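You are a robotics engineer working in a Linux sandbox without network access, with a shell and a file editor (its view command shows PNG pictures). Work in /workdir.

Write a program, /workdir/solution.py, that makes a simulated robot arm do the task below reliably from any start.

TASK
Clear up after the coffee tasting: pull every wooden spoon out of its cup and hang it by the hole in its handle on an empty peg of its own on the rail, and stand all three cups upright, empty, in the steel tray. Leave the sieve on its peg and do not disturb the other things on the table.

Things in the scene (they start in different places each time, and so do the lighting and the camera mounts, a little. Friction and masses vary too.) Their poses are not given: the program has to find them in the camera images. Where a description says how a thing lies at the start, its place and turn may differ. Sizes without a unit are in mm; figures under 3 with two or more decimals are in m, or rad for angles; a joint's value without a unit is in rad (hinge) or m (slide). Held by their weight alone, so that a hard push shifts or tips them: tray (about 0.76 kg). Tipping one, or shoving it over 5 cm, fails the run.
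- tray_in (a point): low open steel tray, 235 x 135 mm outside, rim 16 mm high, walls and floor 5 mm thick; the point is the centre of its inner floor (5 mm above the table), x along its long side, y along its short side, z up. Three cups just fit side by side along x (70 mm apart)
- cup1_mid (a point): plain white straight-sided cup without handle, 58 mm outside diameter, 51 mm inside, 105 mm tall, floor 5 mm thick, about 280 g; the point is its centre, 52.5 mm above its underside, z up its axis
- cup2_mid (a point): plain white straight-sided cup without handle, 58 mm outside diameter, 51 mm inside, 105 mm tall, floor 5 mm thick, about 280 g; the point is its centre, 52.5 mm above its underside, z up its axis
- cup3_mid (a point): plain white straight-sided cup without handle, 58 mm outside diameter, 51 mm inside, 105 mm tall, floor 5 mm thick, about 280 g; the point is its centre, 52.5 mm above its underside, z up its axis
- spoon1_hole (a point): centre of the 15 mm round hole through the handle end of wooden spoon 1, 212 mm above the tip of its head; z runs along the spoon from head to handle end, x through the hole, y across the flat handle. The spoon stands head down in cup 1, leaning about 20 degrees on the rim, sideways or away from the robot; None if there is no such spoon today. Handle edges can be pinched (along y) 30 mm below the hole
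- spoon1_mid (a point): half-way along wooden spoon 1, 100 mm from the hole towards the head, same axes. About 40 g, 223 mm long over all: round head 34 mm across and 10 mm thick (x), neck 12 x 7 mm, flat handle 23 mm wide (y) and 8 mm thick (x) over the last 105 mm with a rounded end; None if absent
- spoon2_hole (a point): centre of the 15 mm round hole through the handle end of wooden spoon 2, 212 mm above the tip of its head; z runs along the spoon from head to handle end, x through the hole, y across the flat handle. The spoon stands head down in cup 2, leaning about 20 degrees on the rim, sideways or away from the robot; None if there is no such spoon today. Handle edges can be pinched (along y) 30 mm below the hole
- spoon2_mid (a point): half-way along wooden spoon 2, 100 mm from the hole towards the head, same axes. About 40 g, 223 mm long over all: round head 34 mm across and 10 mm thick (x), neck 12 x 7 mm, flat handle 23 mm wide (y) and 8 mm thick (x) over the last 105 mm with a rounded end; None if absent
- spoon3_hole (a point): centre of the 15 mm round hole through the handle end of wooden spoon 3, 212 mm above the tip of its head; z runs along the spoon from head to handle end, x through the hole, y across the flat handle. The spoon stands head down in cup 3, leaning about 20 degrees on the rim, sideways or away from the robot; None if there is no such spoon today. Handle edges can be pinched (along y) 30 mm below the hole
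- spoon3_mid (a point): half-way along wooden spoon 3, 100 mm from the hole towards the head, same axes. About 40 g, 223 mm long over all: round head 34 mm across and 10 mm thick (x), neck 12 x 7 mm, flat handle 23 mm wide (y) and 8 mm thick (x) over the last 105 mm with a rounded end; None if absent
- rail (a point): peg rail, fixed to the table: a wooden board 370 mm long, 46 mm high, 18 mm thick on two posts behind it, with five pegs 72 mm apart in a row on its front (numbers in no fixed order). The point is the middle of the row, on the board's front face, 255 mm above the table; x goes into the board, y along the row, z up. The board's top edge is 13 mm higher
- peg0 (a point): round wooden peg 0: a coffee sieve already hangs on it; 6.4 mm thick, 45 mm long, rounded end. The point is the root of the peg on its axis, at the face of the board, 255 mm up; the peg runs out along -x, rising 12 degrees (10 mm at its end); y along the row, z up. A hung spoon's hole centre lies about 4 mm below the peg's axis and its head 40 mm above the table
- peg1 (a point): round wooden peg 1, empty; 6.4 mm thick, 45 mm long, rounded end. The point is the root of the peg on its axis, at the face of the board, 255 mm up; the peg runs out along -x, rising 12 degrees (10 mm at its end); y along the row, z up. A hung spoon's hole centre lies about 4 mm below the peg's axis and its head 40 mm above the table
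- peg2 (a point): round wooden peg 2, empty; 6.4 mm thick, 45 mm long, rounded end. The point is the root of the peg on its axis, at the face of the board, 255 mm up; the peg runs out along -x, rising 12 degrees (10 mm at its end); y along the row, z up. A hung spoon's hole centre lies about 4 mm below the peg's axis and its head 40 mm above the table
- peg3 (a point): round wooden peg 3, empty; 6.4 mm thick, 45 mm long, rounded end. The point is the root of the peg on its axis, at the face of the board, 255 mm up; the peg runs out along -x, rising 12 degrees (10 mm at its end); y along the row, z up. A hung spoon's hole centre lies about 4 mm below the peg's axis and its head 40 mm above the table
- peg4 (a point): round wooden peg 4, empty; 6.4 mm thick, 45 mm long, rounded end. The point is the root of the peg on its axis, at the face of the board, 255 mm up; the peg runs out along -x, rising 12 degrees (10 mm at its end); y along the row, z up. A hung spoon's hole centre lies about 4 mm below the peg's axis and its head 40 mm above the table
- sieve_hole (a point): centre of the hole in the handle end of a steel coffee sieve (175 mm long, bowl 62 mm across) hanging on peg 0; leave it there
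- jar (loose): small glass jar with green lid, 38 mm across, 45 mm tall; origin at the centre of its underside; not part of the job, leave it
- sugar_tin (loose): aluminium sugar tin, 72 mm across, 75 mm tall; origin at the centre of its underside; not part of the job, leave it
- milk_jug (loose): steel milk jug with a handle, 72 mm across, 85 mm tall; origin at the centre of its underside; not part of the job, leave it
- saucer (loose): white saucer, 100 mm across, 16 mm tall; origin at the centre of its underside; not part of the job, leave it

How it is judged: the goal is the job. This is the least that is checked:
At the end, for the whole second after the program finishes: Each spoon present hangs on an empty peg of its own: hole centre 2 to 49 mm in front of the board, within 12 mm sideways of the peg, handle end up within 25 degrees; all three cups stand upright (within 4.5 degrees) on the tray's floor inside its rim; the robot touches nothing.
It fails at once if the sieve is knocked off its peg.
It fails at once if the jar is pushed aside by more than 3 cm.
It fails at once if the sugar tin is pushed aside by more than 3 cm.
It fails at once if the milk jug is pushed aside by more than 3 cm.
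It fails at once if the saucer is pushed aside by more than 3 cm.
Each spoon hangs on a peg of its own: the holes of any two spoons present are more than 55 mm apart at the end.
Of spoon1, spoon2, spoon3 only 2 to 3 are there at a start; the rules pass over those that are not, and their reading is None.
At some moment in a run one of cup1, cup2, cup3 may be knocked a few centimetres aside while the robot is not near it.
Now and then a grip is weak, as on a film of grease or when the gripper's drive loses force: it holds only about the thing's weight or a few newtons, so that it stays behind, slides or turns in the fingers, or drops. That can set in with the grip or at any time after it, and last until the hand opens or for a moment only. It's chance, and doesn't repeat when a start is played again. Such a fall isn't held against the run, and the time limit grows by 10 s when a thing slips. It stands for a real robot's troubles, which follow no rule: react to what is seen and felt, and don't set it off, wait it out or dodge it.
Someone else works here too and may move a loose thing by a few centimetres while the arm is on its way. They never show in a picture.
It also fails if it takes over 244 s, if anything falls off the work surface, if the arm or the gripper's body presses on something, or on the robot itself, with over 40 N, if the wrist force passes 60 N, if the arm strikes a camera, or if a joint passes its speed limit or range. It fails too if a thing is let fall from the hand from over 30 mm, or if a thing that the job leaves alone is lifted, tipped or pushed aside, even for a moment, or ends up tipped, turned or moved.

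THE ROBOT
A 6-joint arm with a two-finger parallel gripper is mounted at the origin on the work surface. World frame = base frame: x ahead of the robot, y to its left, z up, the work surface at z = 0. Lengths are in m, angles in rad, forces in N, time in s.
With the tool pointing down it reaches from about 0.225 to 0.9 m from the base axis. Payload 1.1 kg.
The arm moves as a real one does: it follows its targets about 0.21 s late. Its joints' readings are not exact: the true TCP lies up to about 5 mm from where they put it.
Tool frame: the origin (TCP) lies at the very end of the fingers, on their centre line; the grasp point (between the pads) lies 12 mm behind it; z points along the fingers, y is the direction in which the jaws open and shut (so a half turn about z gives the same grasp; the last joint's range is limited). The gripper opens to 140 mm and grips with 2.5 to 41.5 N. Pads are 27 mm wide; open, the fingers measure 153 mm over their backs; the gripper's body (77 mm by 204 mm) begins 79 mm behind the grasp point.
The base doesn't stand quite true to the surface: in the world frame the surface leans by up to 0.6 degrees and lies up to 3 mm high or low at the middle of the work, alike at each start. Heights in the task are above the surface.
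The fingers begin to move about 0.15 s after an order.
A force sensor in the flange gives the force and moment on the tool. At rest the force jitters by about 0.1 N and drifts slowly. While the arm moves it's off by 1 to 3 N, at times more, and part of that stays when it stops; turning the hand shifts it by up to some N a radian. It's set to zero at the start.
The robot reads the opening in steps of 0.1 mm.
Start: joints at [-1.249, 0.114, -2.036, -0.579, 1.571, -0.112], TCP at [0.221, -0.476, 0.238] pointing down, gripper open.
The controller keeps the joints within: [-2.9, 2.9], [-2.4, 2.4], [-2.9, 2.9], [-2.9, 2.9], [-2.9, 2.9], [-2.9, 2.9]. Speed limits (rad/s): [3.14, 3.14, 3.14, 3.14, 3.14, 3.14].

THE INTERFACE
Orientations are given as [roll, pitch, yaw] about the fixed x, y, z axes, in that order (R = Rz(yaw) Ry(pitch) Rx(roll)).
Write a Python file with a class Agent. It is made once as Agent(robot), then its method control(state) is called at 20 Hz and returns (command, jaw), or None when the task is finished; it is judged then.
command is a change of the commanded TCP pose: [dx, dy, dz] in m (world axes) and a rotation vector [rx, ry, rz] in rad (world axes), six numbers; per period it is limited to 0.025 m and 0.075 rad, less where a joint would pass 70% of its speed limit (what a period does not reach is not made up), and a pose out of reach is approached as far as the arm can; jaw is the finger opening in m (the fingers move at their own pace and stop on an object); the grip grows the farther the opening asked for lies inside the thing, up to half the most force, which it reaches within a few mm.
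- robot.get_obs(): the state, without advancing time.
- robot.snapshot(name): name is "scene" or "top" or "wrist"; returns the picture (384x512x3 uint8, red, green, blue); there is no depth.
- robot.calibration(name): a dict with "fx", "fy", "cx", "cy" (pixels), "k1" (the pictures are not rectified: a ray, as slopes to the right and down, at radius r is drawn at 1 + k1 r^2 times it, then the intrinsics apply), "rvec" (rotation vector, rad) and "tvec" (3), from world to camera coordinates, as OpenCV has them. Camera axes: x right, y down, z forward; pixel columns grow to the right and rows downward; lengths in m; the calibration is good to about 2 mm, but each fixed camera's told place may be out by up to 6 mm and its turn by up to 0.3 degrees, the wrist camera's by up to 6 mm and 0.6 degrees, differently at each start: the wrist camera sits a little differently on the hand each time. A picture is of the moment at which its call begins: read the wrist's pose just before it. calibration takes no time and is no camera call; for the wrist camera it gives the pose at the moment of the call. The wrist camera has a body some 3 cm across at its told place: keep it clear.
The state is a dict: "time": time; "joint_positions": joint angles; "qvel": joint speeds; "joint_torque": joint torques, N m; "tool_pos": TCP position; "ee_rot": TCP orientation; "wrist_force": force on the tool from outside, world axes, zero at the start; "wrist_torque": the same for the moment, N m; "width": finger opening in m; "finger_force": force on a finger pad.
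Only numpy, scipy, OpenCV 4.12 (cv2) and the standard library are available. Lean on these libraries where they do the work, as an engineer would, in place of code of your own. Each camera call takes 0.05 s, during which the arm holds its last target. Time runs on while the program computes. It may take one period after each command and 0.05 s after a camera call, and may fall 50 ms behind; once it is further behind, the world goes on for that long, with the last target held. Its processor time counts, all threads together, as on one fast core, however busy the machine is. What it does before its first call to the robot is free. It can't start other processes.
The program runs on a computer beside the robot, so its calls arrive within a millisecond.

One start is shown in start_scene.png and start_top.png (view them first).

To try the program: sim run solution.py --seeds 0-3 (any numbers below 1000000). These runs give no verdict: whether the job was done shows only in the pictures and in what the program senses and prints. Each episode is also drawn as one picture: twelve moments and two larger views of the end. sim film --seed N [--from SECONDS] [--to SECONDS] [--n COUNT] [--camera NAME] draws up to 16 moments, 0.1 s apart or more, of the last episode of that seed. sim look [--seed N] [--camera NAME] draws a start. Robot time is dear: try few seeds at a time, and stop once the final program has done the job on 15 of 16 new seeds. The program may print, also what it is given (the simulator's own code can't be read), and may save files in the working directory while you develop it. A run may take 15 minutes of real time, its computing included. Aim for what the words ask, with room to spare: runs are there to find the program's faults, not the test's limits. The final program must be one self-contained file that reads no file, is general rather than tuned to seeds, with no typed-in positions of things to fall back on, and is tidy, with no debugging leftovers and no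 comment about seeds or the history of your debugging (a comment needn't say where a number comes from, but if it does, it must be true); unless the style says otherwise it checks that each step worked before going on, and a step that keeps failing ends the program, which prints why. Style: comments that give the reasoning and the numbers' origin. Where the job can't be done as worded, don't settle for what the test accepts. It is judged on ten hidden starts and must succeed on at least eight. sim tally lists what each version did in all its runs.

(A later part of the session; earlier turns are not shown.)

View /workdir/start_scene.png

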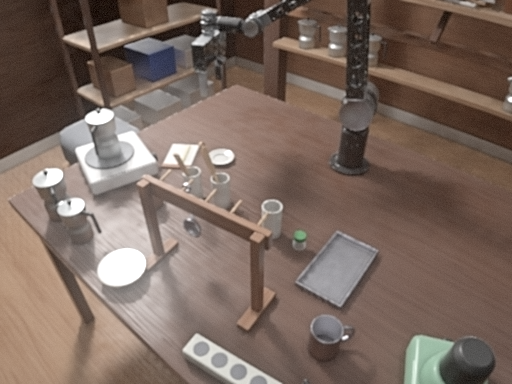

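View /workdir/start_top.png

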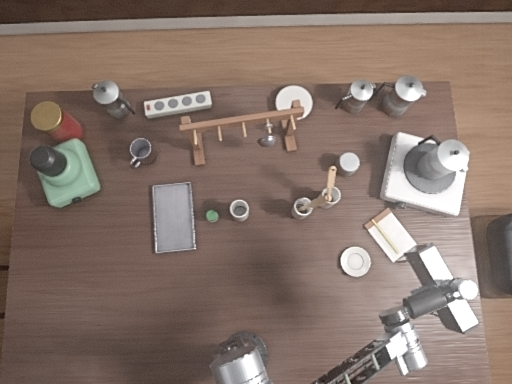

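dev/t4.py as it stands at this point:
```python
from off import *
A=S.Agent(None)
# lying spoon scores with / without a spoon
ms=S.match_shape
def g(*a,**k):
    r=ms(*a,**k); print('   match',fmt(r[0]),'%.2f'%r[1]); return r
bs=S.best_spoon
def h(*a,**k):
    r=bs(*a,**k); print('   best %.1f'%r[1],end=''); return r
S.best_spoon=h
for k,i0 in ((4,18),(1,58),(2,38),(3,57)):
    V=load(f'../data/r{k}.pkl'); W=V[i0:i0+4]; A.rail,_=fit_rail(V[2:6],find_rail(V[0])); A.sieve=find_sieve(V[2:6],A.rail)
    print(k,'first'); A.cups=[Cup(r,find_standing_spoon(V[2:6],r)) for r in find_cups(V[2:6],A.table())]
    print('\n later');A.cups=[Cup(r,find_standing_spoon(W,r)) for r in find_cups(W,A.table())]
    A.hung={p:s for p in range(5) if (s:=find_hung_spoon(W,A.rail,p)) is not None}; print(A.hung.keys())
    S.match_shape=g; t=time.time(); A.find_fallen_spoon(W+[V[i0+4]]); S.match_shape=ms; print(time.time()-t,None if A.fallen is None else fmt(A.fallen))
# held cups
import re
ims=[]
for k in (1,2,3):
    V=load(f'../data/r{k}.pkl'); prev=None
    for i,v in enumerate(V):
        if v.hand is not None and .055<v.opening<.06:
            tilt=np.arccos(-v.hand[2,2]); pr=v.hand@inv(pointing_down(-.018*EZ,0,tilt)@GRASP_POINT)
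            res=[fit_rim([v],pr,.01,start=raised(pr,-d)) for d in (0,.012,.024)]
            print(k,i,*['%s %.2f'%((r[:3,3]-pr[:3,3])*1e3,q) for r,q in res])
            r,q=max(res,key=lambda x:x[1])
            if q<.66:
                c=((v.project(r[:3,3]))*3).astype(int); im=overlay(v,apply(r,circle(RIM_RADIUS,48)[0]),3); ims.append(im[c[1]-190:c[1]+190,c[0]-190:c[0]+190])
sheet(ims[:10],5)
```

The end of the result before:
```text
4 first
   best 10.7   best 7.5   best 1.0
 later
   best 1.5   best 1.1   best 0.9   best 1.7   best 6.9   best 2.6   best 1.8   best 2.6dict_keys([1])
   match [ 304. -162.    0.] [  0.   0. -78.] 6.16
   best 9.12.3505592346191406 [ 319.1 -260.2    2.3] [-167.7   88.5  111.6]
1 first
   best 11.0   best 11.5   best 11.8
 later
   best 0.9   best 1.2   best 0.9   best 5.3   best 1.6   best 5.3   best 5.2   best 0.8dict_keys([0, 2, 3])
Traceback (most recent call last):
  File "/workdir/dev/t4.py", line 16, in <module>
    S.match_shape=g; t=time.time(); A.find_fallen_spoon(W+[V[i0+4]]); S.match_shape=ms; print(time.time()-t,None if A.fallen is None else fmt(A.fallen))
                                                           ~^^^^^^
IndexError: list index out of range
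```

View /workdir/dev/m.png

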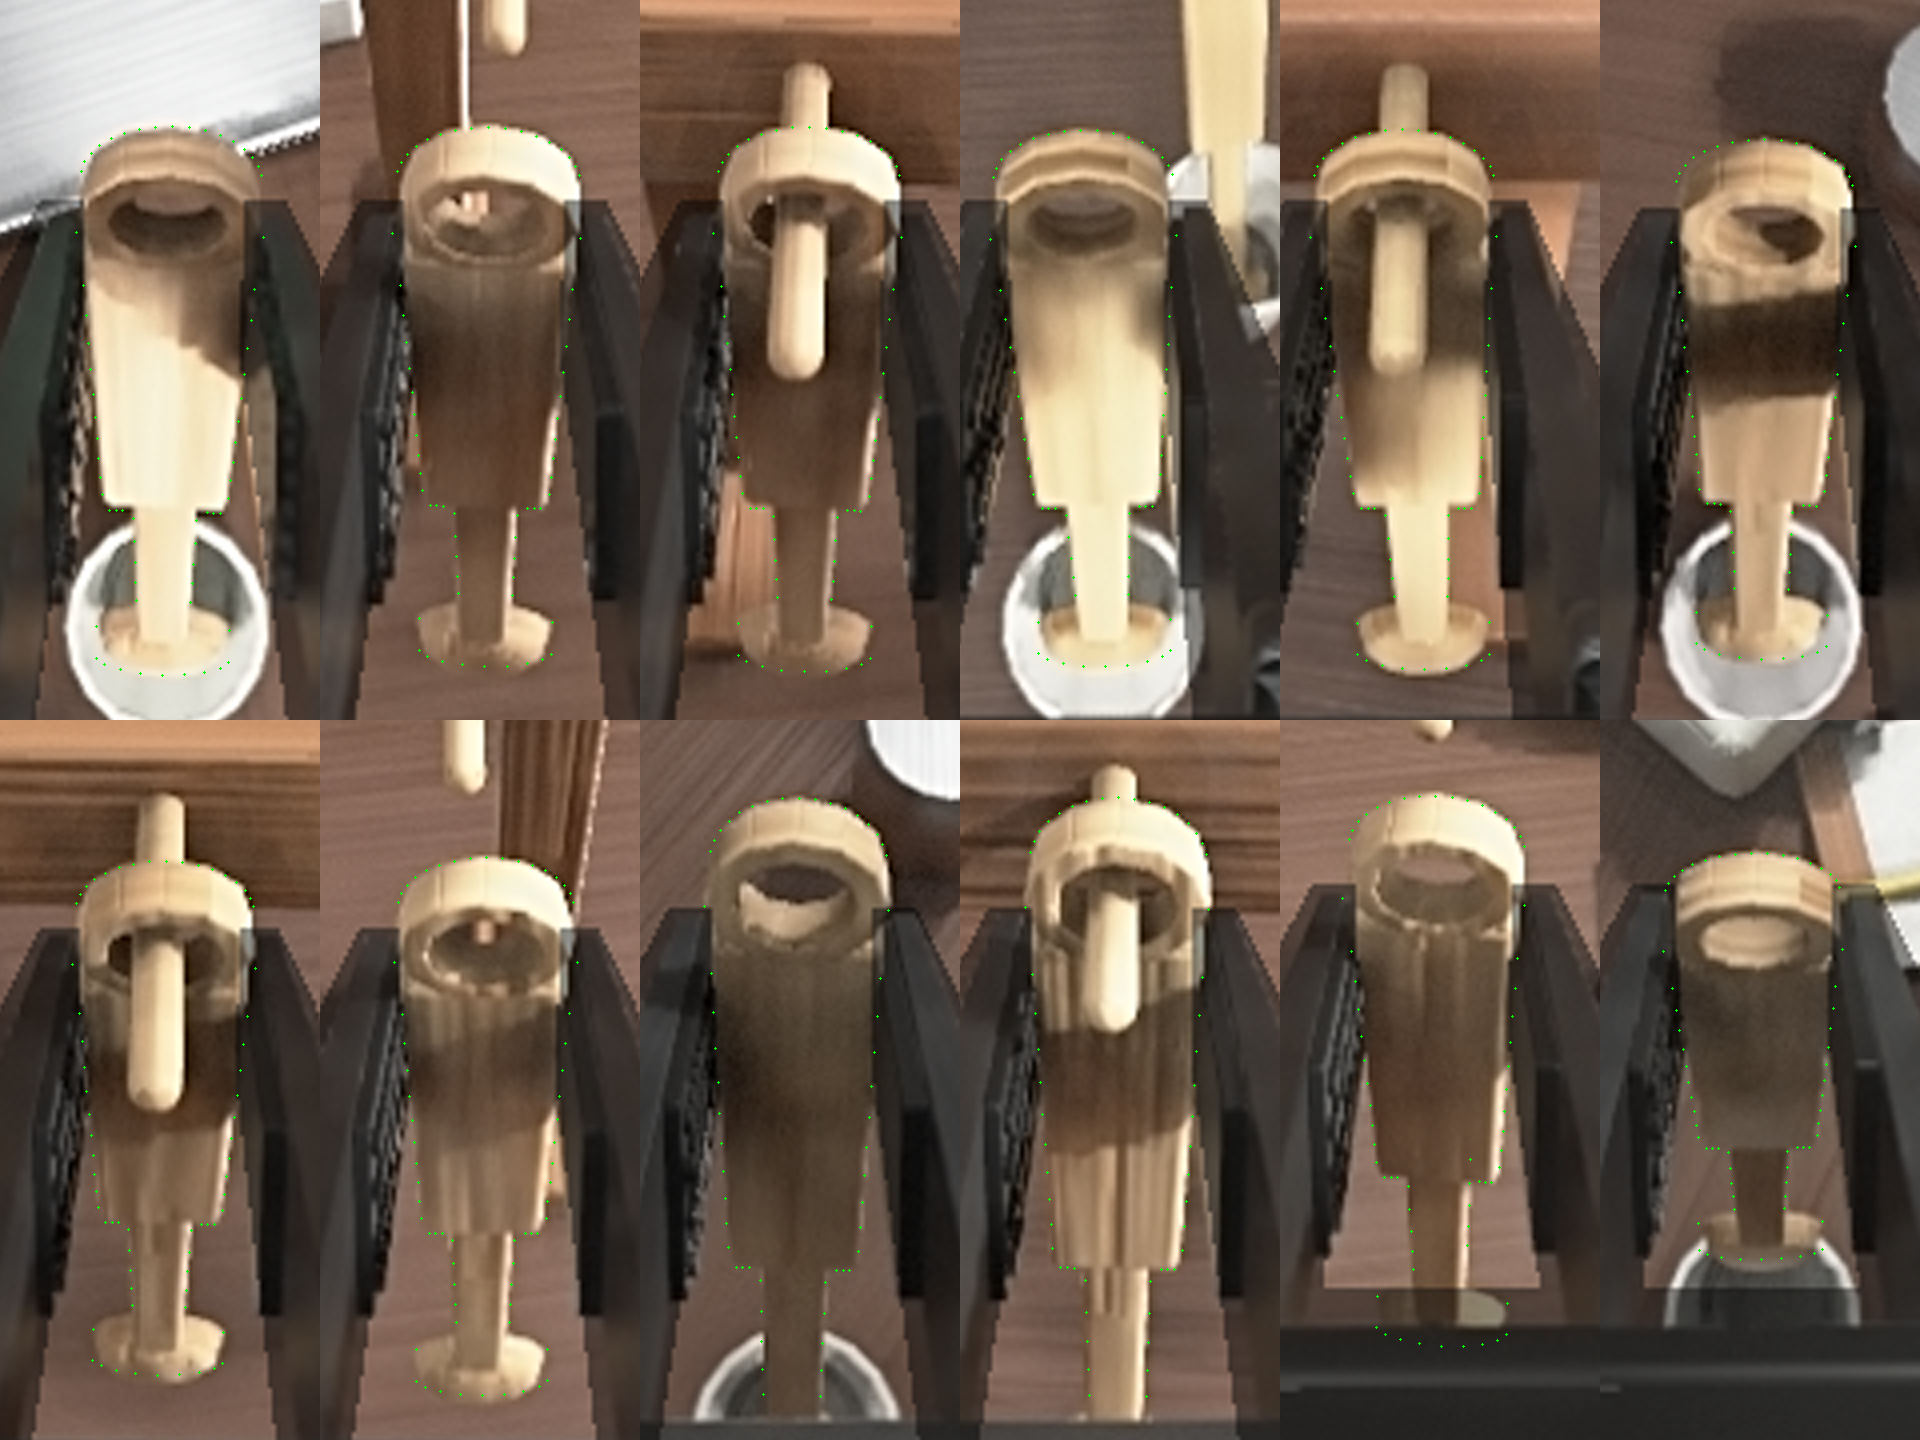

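```bash
cd /workdir/dev; sed -i 's/(1,58)/(1,56)/; s/(2,38),(3,57)/(2,38),(3,57)/' t4.py; sed -i "s/^    A.hung={/    print('\\\\n whole',['%.1f'%bs(W,[A.rail@frame(PEG_ROOTS[p]+a*PEG_AXIS-.004*EZ) for a in np.arange(.004,.046,.003)],True)[1] for p in range(5)]); A.hung={/" t4.py; python3 t4.py
```

View /workdir/dev/m.png

```text
4 first
   best 10.7   best 7.5   best 1.0
 later
   best 1.5   best 1.1   best 0.9
 whole ['1.5', '6.1', '1.6', '1.0', '1.9']
   best 1.7   best 6.9   best 2.6   best 1.8   best 2.6dict_keys([1])
   match [ 304. -162.    0.] [  0.   0. -78.] 6.16
   best 9.12.180236577987671 [ 319.1 -260.2    2.3] [-167.7   88.5  111.6]
1 first
   best 11.0   best 11.5   best 11.8
 later
   best 1.1   best 1.8   best 1.4
 whole ['8.8', '1.5', '9.4', '9.1', '1.9']
   best 9.3   best 2.7   best 10.0   best 9.8   best 2.6dict_keys([0, 2, 3])
   match [847. 231.   0.] [ 0.  0. 96.] 3.25
   best 4.92.1895463466644287 [821.6 317.3  26.3] [-7.4 83.8 93.8]
2 first
   best 11.3   best 0.7   best 10.0
 later
   best 0.5   best 0.4   best 0.5
 whole ['6.4', '0.7', '2.4', '7.1', '1.9']
   best 7.3   best 1.4   best 3.8   best 7.2   best 2.5dict_keys([0, 3])
   match [ 415. -420.    0.] [  0.   0. -66.] 2.78
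2.0536656379699707 None
3 first
   best 8.5   best 9.9   best 2.1
 later
   best 1.5   best 1.4   best 1.0
 whole ['1.0', '7.8', '7.4', '0.9', '1.9']
   best 1.5   best 8.3   best 7.5   best 1.6   best 2.5dict_keys([1, 2])
   match [ 382. -567.    0.] [ 0.  0. 60.] 3.42
   best 4.72.719172239303589 [ 432.2 -484.9    1.2] [-164.2   89.7 -107.1]
1 6 [-0.5  0.9 -4. ] 0.12 [  0.8   1.3 -14.7] 0.08 [  0.7   1.4 -15.5] 0.12
1 7 [1.8 2.1 1. ] 0.18 [ 3.3 -0.5 -7.6] 0.17 [ 3.7 -1.4 -6.5] 0.20
1 8 [ 0.6 -1.2 -0. ] 0.09 [-1.6  1.1 -9.8] 0.17 [  2.   -0.  -22.3] 0.17
1 14 [-0.8  0.8 -4.4] 0.10 [  1.    1.  -15.4] 0.10 [  2.3  -1.1 -15.1] 0.11
1 15 [1.6 0.7 1.2] 0.17 [ 2.9 -0.4 -7.6] 0.16 [ 2.7 -0.1 -8.4] 0.17
1 16 [-0.5  0.7 -5.8] 0.10 [  0.2  -2.6 -13.1] 0.07 [ -0.4  -0.3 -25.2] 0.14
1 28 [-1.7  0.9 -1. ] 0.12 [-1.4 -0.4 -7.2] 0.12 [ -2.   -1.8 -24.8] 0.13
1 29 [ 1.6  0.8 -1.6] 0.17 [-0.   0.8 -6.4] 0.23 [ 1.8  0.5 -9.6] 0.16
1 30 [ 0.3  1.1 -8.6] 0.09 [  0.5  -0.2 -14.8] 0.10 [ -0.2  -1.5 -18.7] 0.11
1 37 [ 0.8  0.2 -2. ] 0.75 [ 0.8  0.2 -2. ] 0.75 [ 0.9  0.2 -2.3] 0.75
1 38 [ 0.9 -0.3 -0.9] 0.59 [ 0.9 -0.3 -0.9] 0.58 [ 0.9 -0.2 -1.2] 0.58
1 39 [ 0.8 -0.7 -1.2] 0.49 [ 0.8 -0.7 -1.2] 0.50 [ 0.9 -0.6 -2.1] 0.49
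1 47 [ 0.1 -0.5 -1.6] 0.90 [ 0.1 -0.6 -1.4] 0.90 [ 0.1 -0.5 -1.6] 0.88
1 48 [ 0.1 -0.5 -2.5] 0.77 [ 0.1 -0.5 -2.5] 0.77 [ 0.1 -0.5 -2.6] 0.73
1 49 [ 0.  -0.7 -2.1] 0.60 [-0.  -0.7 -2. ] 0.59 [-0.  -0.7 -2.1] 0.58
1 52 [ 0.1 -0.4 -1.6] 0.88 [ 0.1 -0.4 -1.7] 0.85 [ 0.1 -0.4 -1.8] 0.88
1 53 [ 0.  -0.4 -3. ] 0.79 [ 0.  -0.4 -3.1] 0.79 [ 0.  -0.4 -3.2] 0.79
1 54 [-0.2 -0.5 -2.6] 0.70 [-0.3 -0.5 -2.8] 0.69 [ -1.    0.7 -11.5] 0.27
2 6 [ 0.4  0.9 -5.5] 0.08 [  0.1   1.8 -10.9] 0.06 [  0.3   2.3 -12.8] 0.13
2 7 [ 0.9  2.  -1.9] 0.20 [ 0.9  1.9 -1.6] 0.18 [ 1.4 -1.2 -9.3] 0.16
2 8 [ 0.7 -1.7 -2. ] 0.04 [  0.8   1.2 -22.4] 0.17 [  0.8   1.7 -22.5] 0.19
2 14 [ 1.4  0.9 -6.8] 0.09 [  1.7   0.5 -10.7] 0.09 [  0.3   0.2 -12.5] 0.13
2 15 [ 0.5 -1.3  3.7] 0.19 [-0.2 -0.9 -9.8] 0.13 [-0.1 -1.8 -7.4] 0.19
2 16 [1.6 2.  3. ] 0.06 [ -0.1  -0.3 -15.3] 0.13 [ -0.3   0.2 -27.3] 0.16
2 23 [-0.  -0.6 -1.9] 0.77 [-0.  -0.6 -1.9] 0.77 [ 0.2 -0.8 -3.6] 0.59
2 24 [-0.  -0.8 -1.6] 0.67 [-0.  -0.8 -1.6] 0.67 [ 0.  -0.8 -1.9] 0.65
2 25 [-0.  -0.7 -1.1] 0.66 [-0.  -0.7 -1.1] 0.66 [-0.  -0.7 -1. ] 0.65
2 29 [-0.4 -0.8 -1.5] 0.70 [-0.6 -0.7 -4.6] 0.50 [ -1.2  -0.8 -10.4] 0.47
2 30 [-0.3 -0.7 -1.1] 0.84 [-0.4 -0.7 -1.8] 0.80 [-0.7 -0.8 -4.9] 0.46
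2 31 [-0.6 -0.9 -2.1] 0.79 [-1.2 -1.8 -9.5] 0.40 [-0.6 -0.9 -2.2] 0.77
2 34 [ 0.1 -0.7 -2.4] 0.58 [ 1.1 -0.1 -9.3] 0.47 [ 1.1 -0.2 -9.1] 0.47
2 35 [-0.  -0.8 -1.5] 0.72 [-0.  -0.8 -1.5] 0.72 [-0.  -0.7 -1.8] 0.71
2 36 [-0.2 -0.8 -2.1] 0.68 [-0.2 -0.8 -2.1] 0.68 [-0.2 -0.8 -2.1] 0.68
3 6 [ 1.1 -1.2 -2.2] 0.02 [  0.3  -0.9 -12.1] 0.05 [-2.  -4.4 -5.3] 0.10
3 7 [ 0.  -1.   3.6] 0.18 [ -0.5  -0.7 -10.3] 0.13 [-0.5 -1.2 -9.7] 0.13
3 8 [-0.   0.  -1.5] 0.07 [  0.1   1.2 -11.3] 0.12 [ -0.7   2.5 -19.7] 0.18
3 15 [ 2.6  0.3 -1.1] 0.09 [ 2.   2.2 -7.2] 0.07 [  0.6   0.8 -14.4] 0.06
3 16 [ 0.3 -0.4  7.6] 0.13 [ 2.2  1.2 -7. ] 0.16 [ 2.4  1.5 -9.6] 0.14
3 17 [  0.7   1.1 -10.7] 0.15 [  1.4   1.  -11.8] 0.15 [ -0.2   0.5 -29.1] 0.23
3 24 [-1.3 -2.1  2.5] 0.12 [ -1.2   2.  -10.2] 0.08 [-1.2 -2.1 -9.4] 0.09
3 25 [ 0.2 -0.8  3.9] 0.17 [-0.5 -0.5 -9.8] 0.15 [ -0.2  -0.1 -10.7] 0.16
3 26 [-0.1  0.3  5. ] 0.08 [  0.5   0.9 -11.4] 0.16 [ -0.    1.3 -22. ] 0.18
3 33 [-2.3  0.2  3.2] 0.12 [-1.7 -0.5 -6.4] 0.10 [ -2.6   0.1 -13. ] 0.11
3 34 [-1.6  1.5 10.8] 0.12 [-1.5  1.8 -8.8] 0.06 [ -1.6   1.7 -11.5] 0.06
3 35 [ 2.8  0.5 -3.3] 0.11 [ 1.3  2.4 -5.1] 0.15 [  0.8   2.3 -12.6] 0.05
3 43 [-0.4 -0.9 -2.9] 0.79 [-0.4 -0.9 -2.9] 0.79 [-0.7 -1.2 -8.7] 0.49
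3 44 [-0.5 -0.8 -2.9] 0.82 [-0.4 -0.8 -2.9] 0.82 [-0.4 -0.8 -3.1] 0.80
3 45 [-0.7 -0.9 -3.8] 0.72 [-0.7 -0.9 -3.8] 0.72 [-0.8 -1.  -4. ] 0.67
3 48 [ 1.2 -0.8  1.3] 0.76 [ 1.2 -0.7  0.8] 0.75 [ 1.2 -0.7  0.8] 0.75
3 49 [ 1.1 -0.9  1.1] 0.83 [ 1.1 -0.9  1.2] 0.83 [ 1.1 -0.9  1.1] 0.83
3 50 [ 0.9 -1.   0.4] 0.70 [ 0.9 -1.   0.5] 0.70 [ 0.8 -1.   0.4] 0.70
3 53 [-0.  -0.8 -2. ] 0.69 [-0.  -0.8 -2. ] 0.69 [-0.  -0.8 -2.1] 0.69
3 54 [-0.2 -0.9 -1.8] 0.80 [-0.1 -0.8 -1.7] 0.80 [-0.1 -0.8 -1.7] 0.80
3 55 [-0.3 -1.  -2.2] 0.81 [-0.3 -1.  -2.2] 0.81 [-0.3 -1.  -2.2] 0.81
```

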